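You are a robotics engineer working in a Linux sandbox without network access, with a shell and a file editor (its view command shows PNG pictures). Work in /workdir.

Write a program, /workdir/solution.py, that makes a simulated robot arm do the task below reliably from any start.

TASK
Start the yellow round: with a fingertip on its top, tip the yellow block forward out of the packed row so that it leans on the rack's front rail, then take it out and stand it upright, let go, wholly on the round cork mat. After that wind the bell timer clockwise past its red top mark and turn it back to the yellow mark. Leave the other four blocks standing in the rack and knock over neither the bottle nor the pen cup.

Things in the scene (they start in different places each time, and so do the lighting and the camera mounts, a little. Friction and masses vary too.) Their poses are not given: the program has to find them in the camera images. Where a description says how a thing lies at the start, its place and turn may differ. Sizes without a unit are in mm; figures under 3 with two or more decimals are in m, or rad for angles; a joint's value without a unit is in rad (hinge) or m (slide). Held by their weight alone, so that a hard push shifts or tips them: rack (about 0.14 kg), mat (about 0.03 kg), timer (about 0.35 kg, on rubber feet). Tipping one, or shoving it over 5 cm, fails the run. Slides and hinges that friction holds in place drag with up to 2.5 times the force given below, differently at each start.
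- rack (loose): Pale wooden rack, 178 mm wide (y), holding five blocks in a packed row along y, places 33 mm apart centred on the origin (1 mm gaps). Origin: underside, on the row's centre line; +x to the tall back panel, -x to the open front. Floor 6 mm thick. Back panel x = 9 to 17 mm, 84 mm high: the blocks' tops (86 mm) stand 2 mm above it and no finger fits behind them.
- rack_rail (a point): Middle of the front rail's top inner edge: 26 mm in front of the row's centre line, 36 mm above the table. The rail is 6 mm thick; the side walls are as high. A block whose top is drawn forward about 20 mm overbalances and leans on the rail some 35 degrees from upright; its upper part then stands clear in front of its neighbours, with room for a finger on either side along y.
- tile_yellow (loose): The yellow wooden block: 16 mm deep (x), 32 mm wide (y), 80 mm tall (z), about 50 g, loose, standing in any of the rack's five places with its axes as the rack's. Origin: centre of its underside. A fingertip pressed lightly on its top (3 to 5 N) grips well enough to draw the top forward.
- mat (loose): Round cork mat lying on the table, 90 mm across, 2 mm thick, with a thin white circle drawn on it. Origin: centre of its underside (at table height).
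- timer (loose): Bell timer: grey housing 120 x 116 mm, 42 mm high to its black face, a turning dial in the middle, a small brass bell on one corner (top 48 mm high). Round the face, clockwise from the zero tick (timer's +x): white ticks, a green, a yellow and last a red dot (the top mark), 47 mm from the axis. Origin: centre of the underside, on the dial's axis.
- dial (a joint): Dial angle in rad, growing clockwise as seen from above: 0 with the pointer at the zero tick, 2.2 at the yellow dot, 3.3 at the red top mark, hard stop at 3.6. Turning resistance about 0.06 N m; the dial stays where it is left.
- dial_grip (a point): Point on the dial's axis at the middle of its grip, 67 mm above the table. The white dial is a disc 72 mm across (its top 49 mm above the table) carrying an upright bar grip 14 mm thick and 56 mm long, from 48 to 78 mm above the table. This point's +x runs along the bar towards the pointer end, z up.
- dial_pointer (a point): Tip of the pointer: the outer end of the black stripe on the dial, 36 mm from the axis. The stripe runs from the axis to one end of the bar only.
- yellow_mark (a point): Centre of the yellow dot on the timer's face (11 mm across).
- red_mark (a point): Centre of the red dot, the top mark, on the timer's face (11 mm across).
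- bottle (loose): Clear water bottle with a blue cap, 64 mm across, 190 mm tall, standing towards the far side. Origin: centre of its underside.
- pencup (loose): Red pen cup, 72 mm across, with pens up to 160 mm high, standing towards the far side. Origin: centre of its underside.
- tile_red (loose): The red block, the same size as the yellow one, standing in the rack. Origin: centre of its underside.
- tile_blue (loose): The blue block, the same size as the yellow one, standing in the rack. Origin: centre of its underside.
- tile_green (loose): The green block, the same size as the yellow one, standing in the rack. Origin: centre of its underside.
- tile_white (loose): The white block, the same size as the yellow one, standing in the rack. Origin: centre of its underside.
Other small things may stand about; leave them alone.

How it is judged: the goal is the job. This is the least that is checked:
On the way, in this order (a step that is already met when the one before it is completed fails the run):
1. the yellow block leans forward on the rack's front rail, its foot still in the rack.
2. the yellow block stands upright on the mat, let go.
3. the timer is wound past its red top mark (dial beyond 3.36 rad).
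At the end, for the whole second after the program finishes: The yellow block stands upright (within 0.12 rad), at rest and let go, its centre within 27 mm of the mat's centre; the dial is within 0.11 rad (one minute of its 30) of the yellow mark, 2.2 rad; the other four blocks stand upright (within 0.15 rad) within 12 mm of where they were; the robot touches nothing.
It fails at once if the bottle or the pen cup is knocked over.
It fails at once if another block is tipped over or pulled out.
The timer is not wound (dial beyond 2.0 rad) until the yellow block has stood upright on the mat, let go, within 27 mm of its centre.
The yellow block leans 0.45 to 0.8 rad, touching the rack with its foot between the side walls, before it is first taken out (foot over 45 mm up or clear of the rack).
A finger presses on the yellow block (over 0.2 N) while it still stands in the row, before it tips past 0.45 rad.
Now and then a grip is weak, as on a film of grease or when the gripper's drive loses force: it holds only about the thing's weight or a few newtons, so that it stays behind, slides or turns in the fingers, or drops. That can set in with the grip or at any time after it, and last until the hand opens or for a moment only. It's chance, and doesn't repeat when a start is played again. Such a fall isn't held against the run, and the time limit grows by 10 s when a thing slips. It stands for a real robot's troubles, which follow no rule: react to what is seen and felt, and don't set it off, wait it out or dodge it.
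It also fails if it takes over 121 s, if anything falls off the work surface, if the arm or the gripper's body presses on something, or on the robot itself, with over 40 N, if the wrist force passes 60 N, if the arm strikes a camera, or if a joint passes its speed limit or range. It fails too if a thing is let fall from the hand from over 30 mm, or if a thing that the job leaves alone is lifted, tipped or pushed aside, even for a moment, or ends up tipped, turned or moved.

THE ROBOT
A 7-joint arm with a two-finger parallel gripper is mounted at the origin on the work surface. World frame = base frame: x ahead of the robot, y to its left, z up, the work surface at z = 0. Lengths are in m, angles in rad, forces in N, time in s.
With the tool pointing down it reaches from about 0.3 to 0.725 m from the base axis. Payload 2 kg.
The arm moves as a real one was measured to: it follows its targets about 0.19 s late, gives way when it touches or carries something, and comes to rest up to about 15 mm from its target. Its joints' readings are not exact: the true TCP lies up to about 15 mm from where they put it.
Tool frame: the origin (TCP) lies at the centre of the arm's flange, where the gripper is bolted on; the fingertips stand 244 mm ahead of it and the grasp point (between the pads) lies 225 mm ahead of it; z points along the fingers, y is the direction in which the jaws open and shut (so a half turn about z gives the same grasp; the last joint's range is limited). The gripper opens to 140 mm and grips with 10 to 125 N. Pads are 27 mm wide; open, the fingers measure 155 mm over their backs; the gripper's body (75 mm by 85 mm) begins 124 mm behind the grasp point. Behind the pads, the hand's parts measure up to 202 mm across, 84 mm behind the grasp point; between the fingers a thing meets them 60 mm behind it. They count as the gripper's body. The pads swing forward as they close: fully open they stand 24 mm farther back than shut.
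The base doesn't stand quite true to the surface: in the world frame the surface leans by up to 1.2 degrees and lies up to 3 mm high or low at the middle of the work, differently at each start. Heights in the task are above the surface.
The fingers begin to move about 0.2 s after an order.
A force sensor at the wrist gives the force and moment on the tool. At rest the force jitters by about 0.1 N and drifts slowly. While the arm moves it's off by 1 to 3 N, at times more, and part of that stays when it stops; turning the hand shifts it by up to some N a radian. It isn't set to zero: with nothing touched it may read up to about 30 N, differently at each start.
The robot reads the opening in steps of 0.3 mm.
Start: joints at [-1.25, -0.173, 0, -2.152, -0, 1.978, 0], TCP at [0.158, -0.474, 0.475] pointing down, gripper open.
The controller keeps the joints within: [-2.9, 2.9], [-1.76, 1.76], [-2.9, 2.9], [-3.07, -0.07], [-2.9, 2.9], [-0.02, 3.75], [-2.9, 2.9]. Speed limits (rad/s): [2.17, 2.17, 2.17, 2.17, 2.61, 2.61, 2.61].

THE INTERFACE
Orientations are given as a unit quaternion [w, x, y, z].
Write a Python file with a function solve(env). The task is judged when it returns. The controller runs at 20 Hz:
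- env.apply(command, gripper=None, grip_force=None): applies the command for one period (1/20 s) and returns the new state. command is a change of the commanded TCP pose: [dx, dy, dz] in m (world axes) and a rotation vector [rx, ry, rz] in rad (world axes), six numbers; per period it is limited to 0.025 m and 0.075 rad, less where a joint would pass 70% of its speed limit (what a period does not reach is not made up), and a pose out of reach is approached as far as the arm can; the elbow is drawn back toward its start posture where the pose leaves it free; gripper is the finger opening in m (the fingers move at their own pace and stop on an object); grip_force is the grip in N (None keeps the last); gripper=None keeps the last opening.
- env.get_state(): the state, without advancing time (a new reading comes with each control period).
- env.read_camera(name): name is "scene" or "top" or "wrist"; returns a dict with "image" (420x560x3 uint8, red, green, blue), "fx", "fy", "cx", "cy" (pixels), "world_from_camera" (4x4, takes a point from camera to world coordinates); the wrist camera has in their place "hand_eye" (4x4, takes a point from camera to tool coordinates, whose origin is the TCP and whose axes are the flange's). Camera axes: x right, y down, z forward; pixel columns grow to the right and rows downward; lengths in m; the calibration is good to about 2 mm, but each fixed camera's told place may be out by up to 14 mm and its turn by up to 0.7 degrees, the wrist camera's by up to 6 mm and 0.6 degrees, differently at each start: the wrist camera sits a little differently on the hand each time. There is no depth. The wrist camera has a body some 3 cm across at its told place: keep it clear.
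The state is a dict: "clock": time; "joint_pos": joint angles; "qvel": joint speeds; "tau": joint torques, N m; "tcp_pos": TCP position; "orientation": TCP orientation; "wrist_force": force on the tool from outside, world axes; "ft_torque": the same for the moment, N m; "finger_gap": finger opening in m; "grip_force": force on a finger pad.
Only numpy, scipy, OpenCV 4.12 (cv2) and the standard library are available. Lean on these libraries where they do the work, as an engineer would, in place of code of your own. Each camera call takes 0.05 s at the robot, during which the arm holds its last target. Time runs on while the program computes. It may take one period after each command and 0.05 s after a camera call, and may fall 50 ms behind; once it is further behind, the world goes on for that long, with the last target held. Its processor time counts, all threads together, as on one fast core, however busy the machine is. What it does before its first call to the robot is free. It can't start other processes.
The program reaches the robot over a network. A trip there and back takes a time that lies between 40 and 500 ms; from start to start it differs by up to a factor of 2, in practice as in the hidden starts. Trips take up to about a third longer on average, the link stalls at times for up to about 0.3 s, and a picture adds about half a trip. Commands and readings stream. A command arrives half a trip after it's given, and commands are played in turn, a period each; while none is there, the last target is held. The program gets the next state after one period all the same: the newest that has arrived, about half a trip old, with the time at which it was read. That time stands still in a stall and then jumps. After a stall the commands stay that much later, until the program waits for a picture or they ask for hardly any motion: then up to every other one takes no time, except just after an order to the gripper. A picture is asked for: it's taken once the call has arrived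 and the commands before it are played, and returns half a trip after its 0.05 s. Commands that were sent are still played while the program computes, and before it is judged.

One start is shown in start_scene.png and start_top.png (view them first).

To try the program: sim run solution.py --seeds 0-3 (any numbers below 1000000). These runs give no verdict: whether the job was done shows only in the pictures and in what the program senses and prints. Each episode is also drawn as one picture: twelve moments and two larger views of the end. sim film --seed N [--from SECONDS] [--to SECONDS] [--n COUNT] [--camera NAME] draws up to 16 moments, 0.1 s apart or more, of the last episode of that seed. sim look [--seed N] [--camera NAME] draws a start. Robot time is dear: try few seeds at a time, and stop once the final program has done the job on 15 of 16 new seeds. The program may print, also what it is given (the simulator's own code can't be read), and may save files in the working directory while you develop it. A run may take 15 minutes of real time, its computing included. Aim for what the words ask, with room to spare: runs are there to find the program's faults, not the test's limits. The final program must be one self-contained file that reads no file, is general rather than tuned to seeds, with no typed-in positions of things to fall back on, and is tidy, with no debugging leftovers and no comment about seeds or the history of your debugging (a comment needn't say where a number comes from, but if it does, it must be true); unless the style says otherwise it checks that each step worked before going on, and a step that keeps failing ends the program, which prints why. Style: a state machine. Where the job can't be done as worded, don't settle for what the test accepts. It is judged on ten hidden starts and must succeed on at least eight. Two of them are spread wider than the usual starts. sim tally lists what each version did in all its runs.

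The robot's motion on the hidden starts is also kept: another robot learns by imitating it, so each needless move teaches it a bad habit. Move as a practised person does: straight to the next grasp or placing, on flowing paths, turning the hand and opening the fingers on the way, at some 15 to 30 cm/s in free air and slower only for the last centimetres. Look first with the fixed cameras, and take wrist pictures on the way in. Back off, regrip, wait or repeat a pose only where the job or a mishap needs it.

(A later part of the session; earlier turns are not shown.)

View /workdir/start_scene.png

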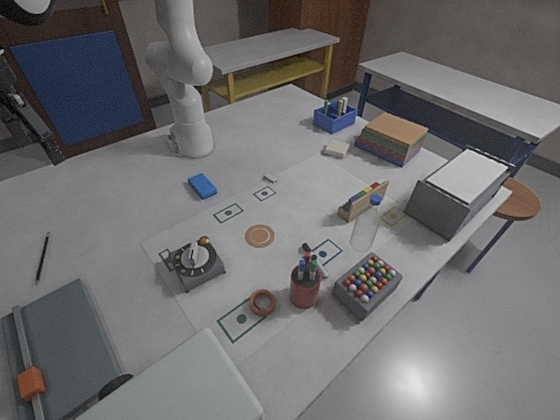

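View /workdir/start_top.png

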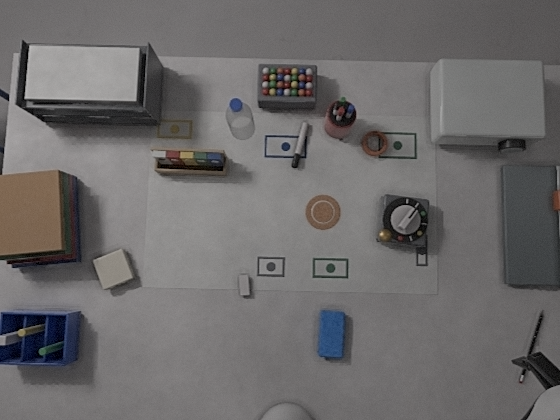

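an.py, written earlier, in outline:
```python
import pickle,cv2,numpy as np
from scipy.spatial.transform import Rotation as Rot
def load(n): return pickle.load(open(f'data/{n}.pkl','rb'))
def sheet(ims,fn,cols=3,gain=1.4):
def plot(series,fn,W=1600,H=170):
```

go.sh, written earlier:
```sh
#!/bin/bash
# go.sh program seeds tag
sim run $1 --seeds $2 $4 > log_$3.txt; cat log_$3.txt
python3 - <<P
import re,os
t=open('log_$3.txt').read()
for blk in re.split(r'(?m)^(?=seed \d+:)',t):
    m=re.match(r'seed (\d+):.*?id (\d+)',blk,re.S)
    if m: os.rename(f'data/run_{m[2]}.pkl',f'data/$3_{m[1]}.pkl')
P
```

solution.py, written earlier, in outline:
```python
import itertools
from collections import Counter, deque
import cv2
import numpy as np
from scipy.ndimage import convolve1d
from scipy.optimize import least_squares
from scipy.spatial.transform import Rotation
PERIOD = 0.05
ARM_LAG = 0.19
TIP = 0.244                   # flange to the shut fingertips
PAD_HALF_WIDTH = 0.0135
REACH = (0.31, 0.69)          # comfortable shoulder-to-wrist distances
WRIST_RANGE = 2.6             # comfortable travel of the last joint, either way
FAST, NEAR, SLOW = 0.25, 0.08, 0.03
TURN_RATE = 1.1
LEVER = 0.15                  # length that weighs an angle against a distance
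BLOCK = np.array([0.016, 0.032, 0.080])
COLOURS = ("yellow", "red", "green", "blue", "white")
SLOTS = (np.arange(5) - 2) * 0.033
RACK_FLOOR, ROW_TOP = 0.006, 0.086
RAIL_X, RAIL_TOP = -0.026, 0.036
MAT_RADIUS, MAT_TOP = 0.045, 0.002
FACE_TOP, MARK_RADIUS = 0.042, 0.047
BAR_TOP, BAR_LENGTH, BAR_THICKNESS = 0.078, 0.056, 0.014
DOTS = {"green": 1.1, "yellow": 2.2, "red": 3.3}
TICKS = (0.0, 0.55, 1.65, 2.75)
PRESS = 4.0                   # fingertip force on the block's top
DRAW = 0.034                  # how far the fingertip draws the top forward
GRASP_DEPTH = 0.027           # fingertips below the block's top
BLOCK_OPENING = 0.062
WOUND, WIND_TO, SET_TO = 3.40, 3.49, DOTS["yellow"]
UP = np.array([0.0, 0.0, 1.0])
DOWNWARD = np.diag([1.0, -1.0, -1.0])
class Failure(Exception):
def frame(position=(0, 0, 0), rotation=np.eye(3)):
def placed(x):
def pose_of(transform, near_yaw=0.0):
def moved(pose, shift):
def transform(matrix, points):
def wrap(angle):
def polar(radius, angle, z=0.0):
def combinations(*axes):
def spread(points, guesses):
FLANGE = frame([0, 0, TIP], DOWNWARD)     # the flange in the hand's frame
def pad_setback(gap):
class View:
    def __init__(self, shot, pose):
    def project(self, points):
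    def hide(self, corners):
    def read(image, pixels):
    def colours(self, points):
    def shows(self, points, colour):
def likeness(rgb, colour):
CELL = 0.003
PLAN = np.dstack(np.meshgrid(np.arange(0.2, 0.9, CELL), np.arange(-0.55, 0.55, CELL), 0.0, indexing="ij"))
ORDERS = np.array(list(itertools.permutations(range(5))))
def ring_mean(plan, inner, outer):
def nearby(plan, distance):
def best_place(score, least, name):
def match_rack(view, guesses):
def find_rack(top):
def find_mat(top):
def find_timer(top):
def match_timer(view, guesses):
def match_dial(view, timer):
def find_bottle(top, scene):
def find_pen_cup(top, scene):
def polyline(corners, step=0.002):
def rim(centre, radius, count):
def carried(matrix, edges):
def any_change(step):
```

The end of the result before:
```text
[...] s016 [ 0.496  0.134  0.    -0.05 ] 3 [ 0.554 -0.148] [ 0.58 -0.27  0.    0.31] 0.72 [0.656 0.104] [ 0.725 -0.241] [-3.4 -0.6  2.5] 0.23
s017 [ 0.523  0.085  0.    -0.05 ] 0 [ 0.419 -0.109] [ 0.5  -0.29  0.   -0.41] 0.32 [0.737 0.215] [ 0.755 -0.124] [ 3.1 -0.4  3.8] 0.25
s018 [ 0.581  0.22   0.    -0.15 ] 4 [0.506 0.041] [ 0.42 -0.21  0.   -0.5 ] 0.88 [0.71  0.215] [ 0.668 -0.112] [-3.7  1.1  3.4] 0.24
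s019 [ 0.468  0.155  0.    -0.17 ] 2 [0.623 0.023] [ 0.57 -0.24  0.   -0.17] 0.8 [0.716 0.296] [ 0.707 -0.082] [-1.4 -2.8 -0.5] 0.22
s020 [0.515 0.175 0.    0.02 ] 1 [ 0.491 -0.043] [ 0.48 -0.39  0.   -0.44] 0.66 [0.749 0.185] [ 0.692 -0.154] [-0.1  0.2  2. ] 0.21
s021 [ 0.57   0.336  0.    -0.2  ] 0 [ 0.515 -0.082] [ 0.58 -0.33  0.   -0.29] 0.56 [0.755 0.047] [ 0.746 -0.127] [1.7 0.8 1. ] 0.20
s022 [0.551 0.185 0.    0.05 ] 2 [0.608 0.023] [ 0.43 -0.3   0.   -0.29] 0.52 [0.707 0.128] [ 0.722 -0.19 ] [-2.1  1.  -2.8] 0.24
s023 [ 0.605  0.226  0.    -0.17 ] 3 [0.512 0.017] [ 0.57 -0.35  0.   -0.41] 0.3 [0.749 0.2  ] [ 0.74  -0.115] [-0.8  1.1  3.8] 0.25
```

```bash
cd /workdir; ./go.sh dev.py 2 a; cat > show.py <<'E'
import sys
from an import *
r=load(sys.argv[1])
sheet([p[1]['image'][100:380,110:450,::-1] for p in r['pics'][3:] if p[0]=='wrist'],'m0.png',4,1.3)
traces(r,'m1.png',*map(float,sys.argv[2:]))
E
python3 show.py a_2
```

View /workdir/m0.png

View /workdir/m1.png

```text
seed 2: stopped at 42.71 s: the arm or the gripper's body pressed on something with over 40 N (arm base on timer_c0) (42.71 s, 0.37 s of it while the program computed)
  peaks (forces smoothed over 0.04 s; joint_speed as a share of its limit): {'wrist_N': 53.37, 'joint_speed': 0.72}
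  printed:
      0.0 s  survey
      1.0 s  approach_rack
      4.8 s  rack [ 0.4848  0.1206 -0.0016 -0.164   0.0015  0.0001] [ 0.0007 -0.0088 -0.0016  0.006   0.0015  0.0001] 1 1 5.99 0.79
      4.8 s  tip_block
      6.5 s  touch 0.0042 [ 0.0026  0.0011  0.0042 -0.0001  0.0003 -0.0006]
      8.9 s  grasp_leaning
      9.4 s  lean [ 0.0085  0.001  -0.0047 -0.0119  0.0004  0.0846] 0.73 0.652 0.2
     11.7 s  grasp err [-0.0024  0.0004  0.0031 -0.0002  0.0036  0.0011]
     12.3 s  carry
     15.3 s  stand_block
     15.8 s  mat [-0.0022 -0.0031  0.0073] 0.71
     17.3 s  touch -0.0012 [-0.0014 -0.0003 -0.0012  0.0013  0.0019 -0.0144]
     19.1 s  approach_timer
     21.6 s  grasp_dial
     22.1 s  timer [-0.0076 -0.0019 -0.0011  0.0263  0.0029  0.0025] 0.693 0.98
     24.7 s  grasp err [ 0.0029 -0.0005 -0.0035 -0.0011 -0.0003  0.0082]
     25.3 s  wind
     28.8 s  timer [-0.0156  0.0315 -0.003   0.0819 -0.0036 -0.0024] 2.443 0.23
     28.8 s  wind
     31.1 s  timer [-0.0335  0.0204 -0.019   0.2843  0.001  -0.    ] 0.891 0.2
     31.1 s  wind
     34.7 s  timer [-0.0315 -0.0188  0.0235  0.2803 -0.0005 -0.0006] 0.621 0.1
     34.7 s  wind
     38.7 s  timer [-0.034  -0.034  -0.02   -0.39    0.0002  0.0005] -0.4 0.0
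     38.7 s  wind
    id 757191
seed 2 drawn, picture: /workdir/pics/film_28_2.png
1 run
```

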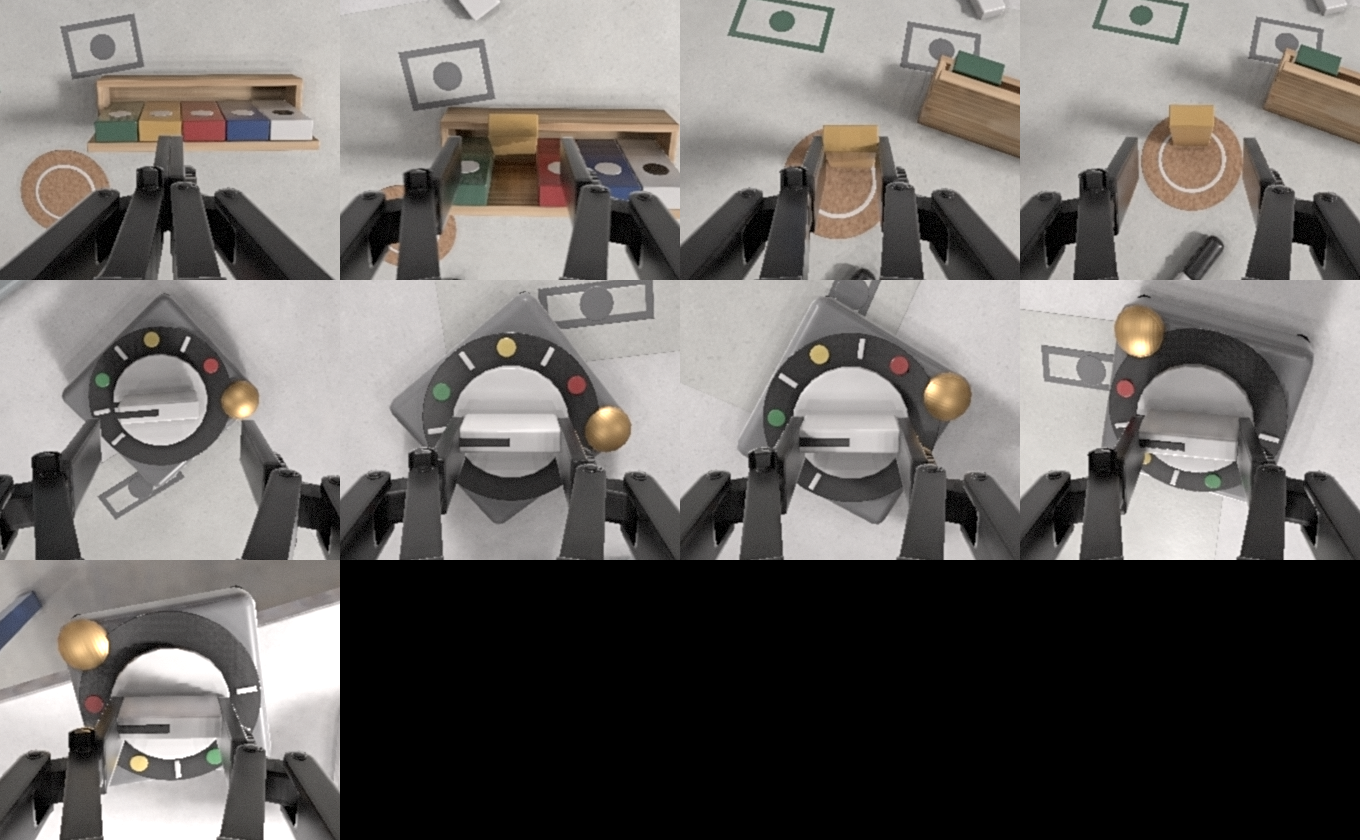

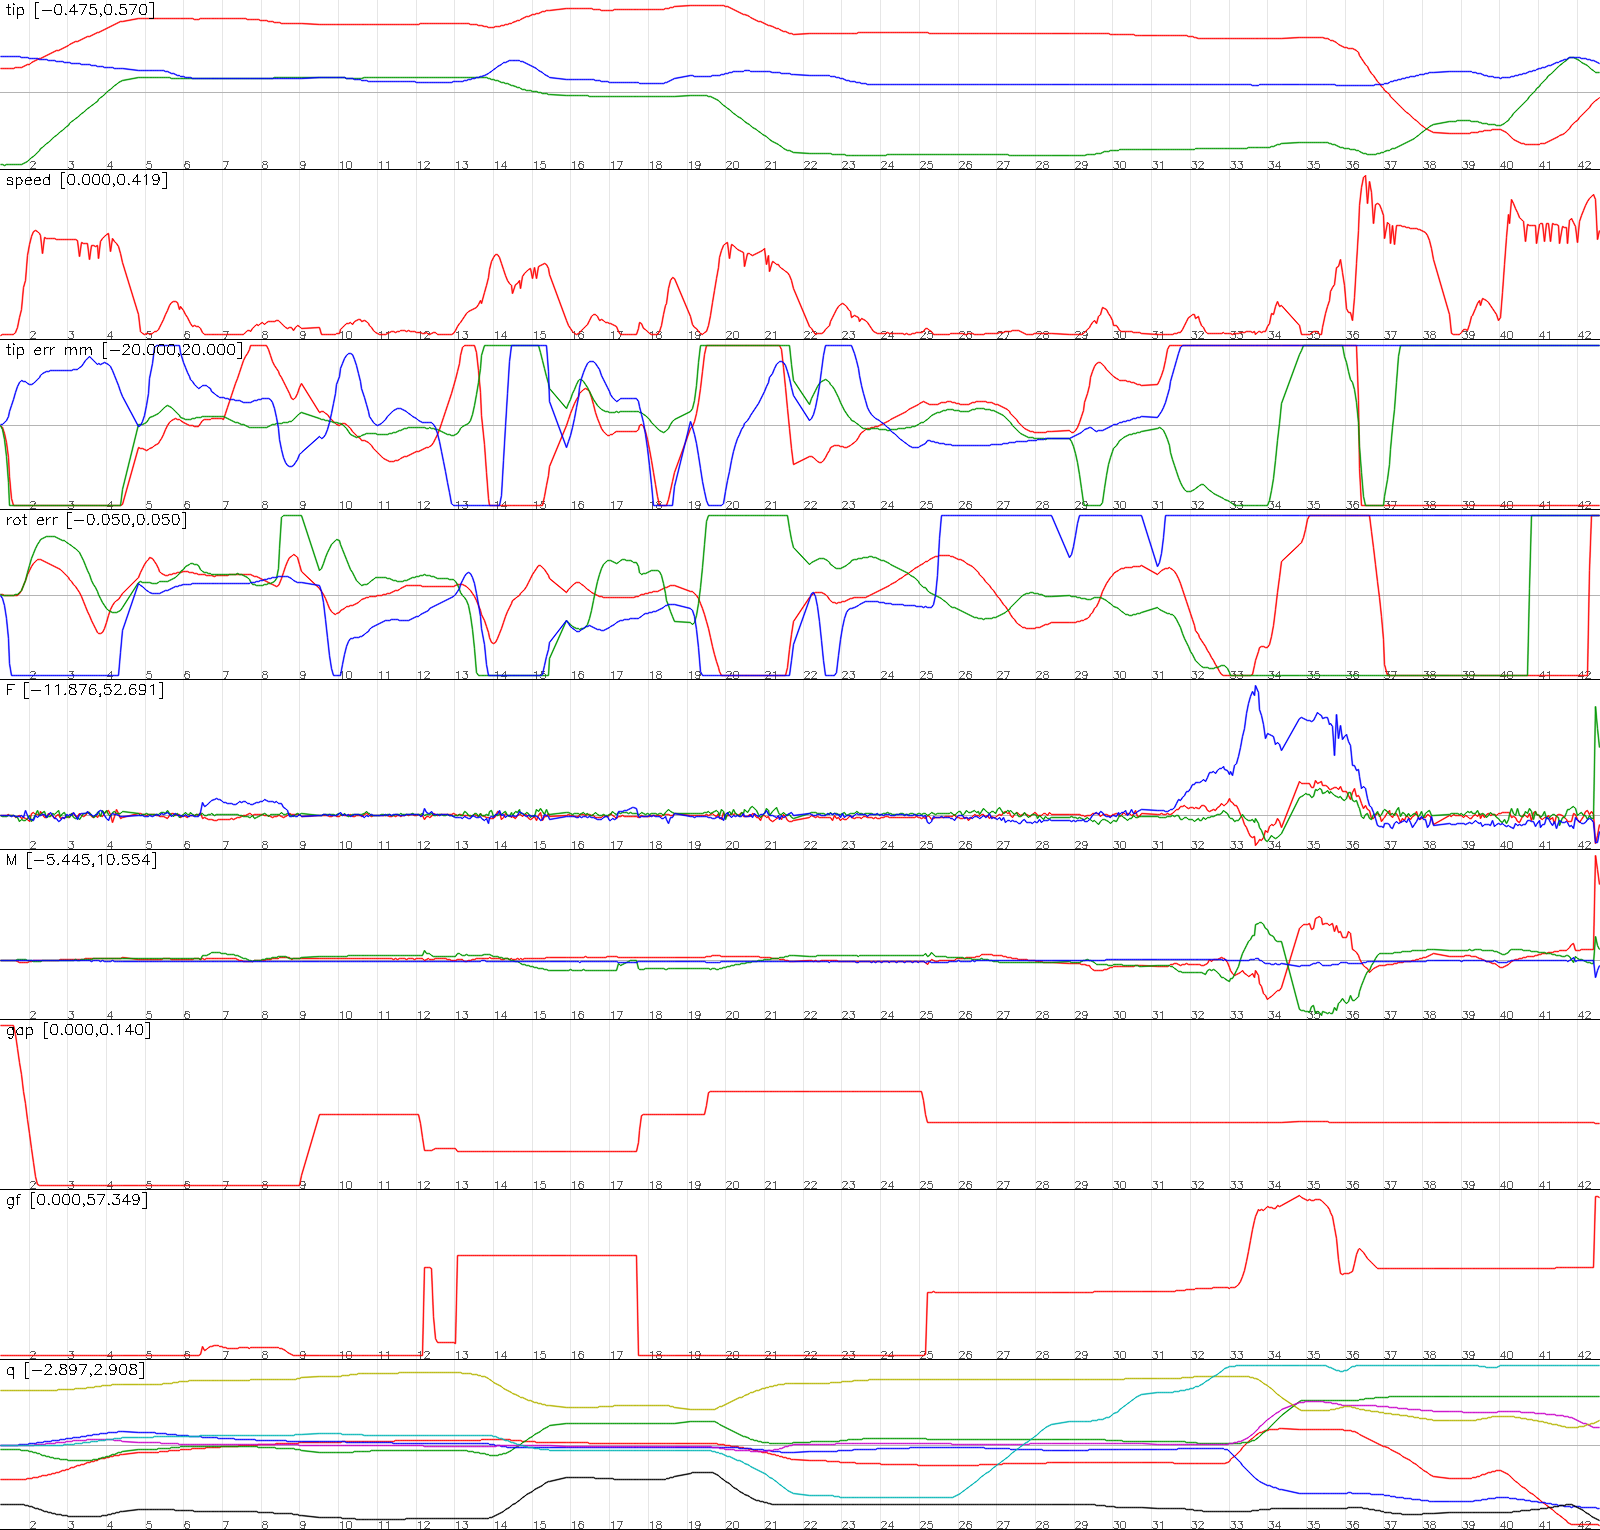

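```bash
cd /workdir; cat >> an.py <<'E'
import solution as S
def views(r):
    HE=S.calibrate_wrist(r['pics'][2][1]);out=[]
    for n,shot,st,k,_ in r['pics']:
        class Env:
            def get_state(s):return st
            def read_camera(s,n):return shot
        a=S.Arm(Env());a.hand_eye=HE;v=a.look(n);v.hand=a.hand();v.gap=a.gap;v.name=n;v.shot=shot;v.clock=st['clock'];out.append(v)
    return out
def overlay(v,edges=(),box=(150,130,420,330),k=3):
    im=v.shot['image'][...,::-1].copy();im[v.clear<.5]//=2
    im=cv2.resize(im,None,fx=k,fy=k,interpolation=cv2.INTER_CUBIC)
    for e,c in zip(edges,[(0,255,0),(255,0,255),(255,0,0)]):
        for p in v.project(e[:,0] if e.ndim==3 else e): cv2.circle(im,tuple(np.int32((p+.5)*k)),1,c,-1)
    return im[box[1]*k:box[3]*k,box[0]*k:box[2]*k]
E
python3 - <<'E'
from an import *
r=load('a_2');V=views(r)
rack=np.array([ 0.4848,0.1206,-0.0016,-0.164,0.0015,0.0001]);r2=rack+[ 0.0085,0.001,-0.0047,-0.0119,0.0004,0.0846]
E=S.rack_edges(range(5))
ims=[overlay(V[3],[S.carried(S.placed(rack),E)],(190,150,460,300)),overlay(V[4],[S.carried(S.placed(rack),E),S.carried(S.placed(r2),E)],(190,180,460,330))]
for k in(5,6): ims.append(overlay(V[k],[],(190,180,460,330)))
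for k in(3,4,5,6):
    c=cv2.GaussianBlur(V[k].rgb,(0,0),.8);R,G,B=np.moveaxis(c,-1,0);h=(G-B)/np.maximum(R-B,.02)*((R-B)/(R+.05)>.15)
    h=cv2.applyColorMap(np.uint8(np.clip((h-.3)/.6,0,1)*255),cv2.COLORMAP_JET)
    ims.append(cv2.resize(h[180:330,190:460],None,fx=3,fy=3,interpolation=cv2.INTER_NEAREST))
sheet(ims,'m0.png',2,1.2)
for p in r['pics'][3:8]: print(np.abs(p[2]['qvel']).max())
E
```

View /workdir/m0.png

```text
0.09381852586509397
0.02001333726368811
0.10267641815656546
0.14579068474366455
0.06349790151451516
```

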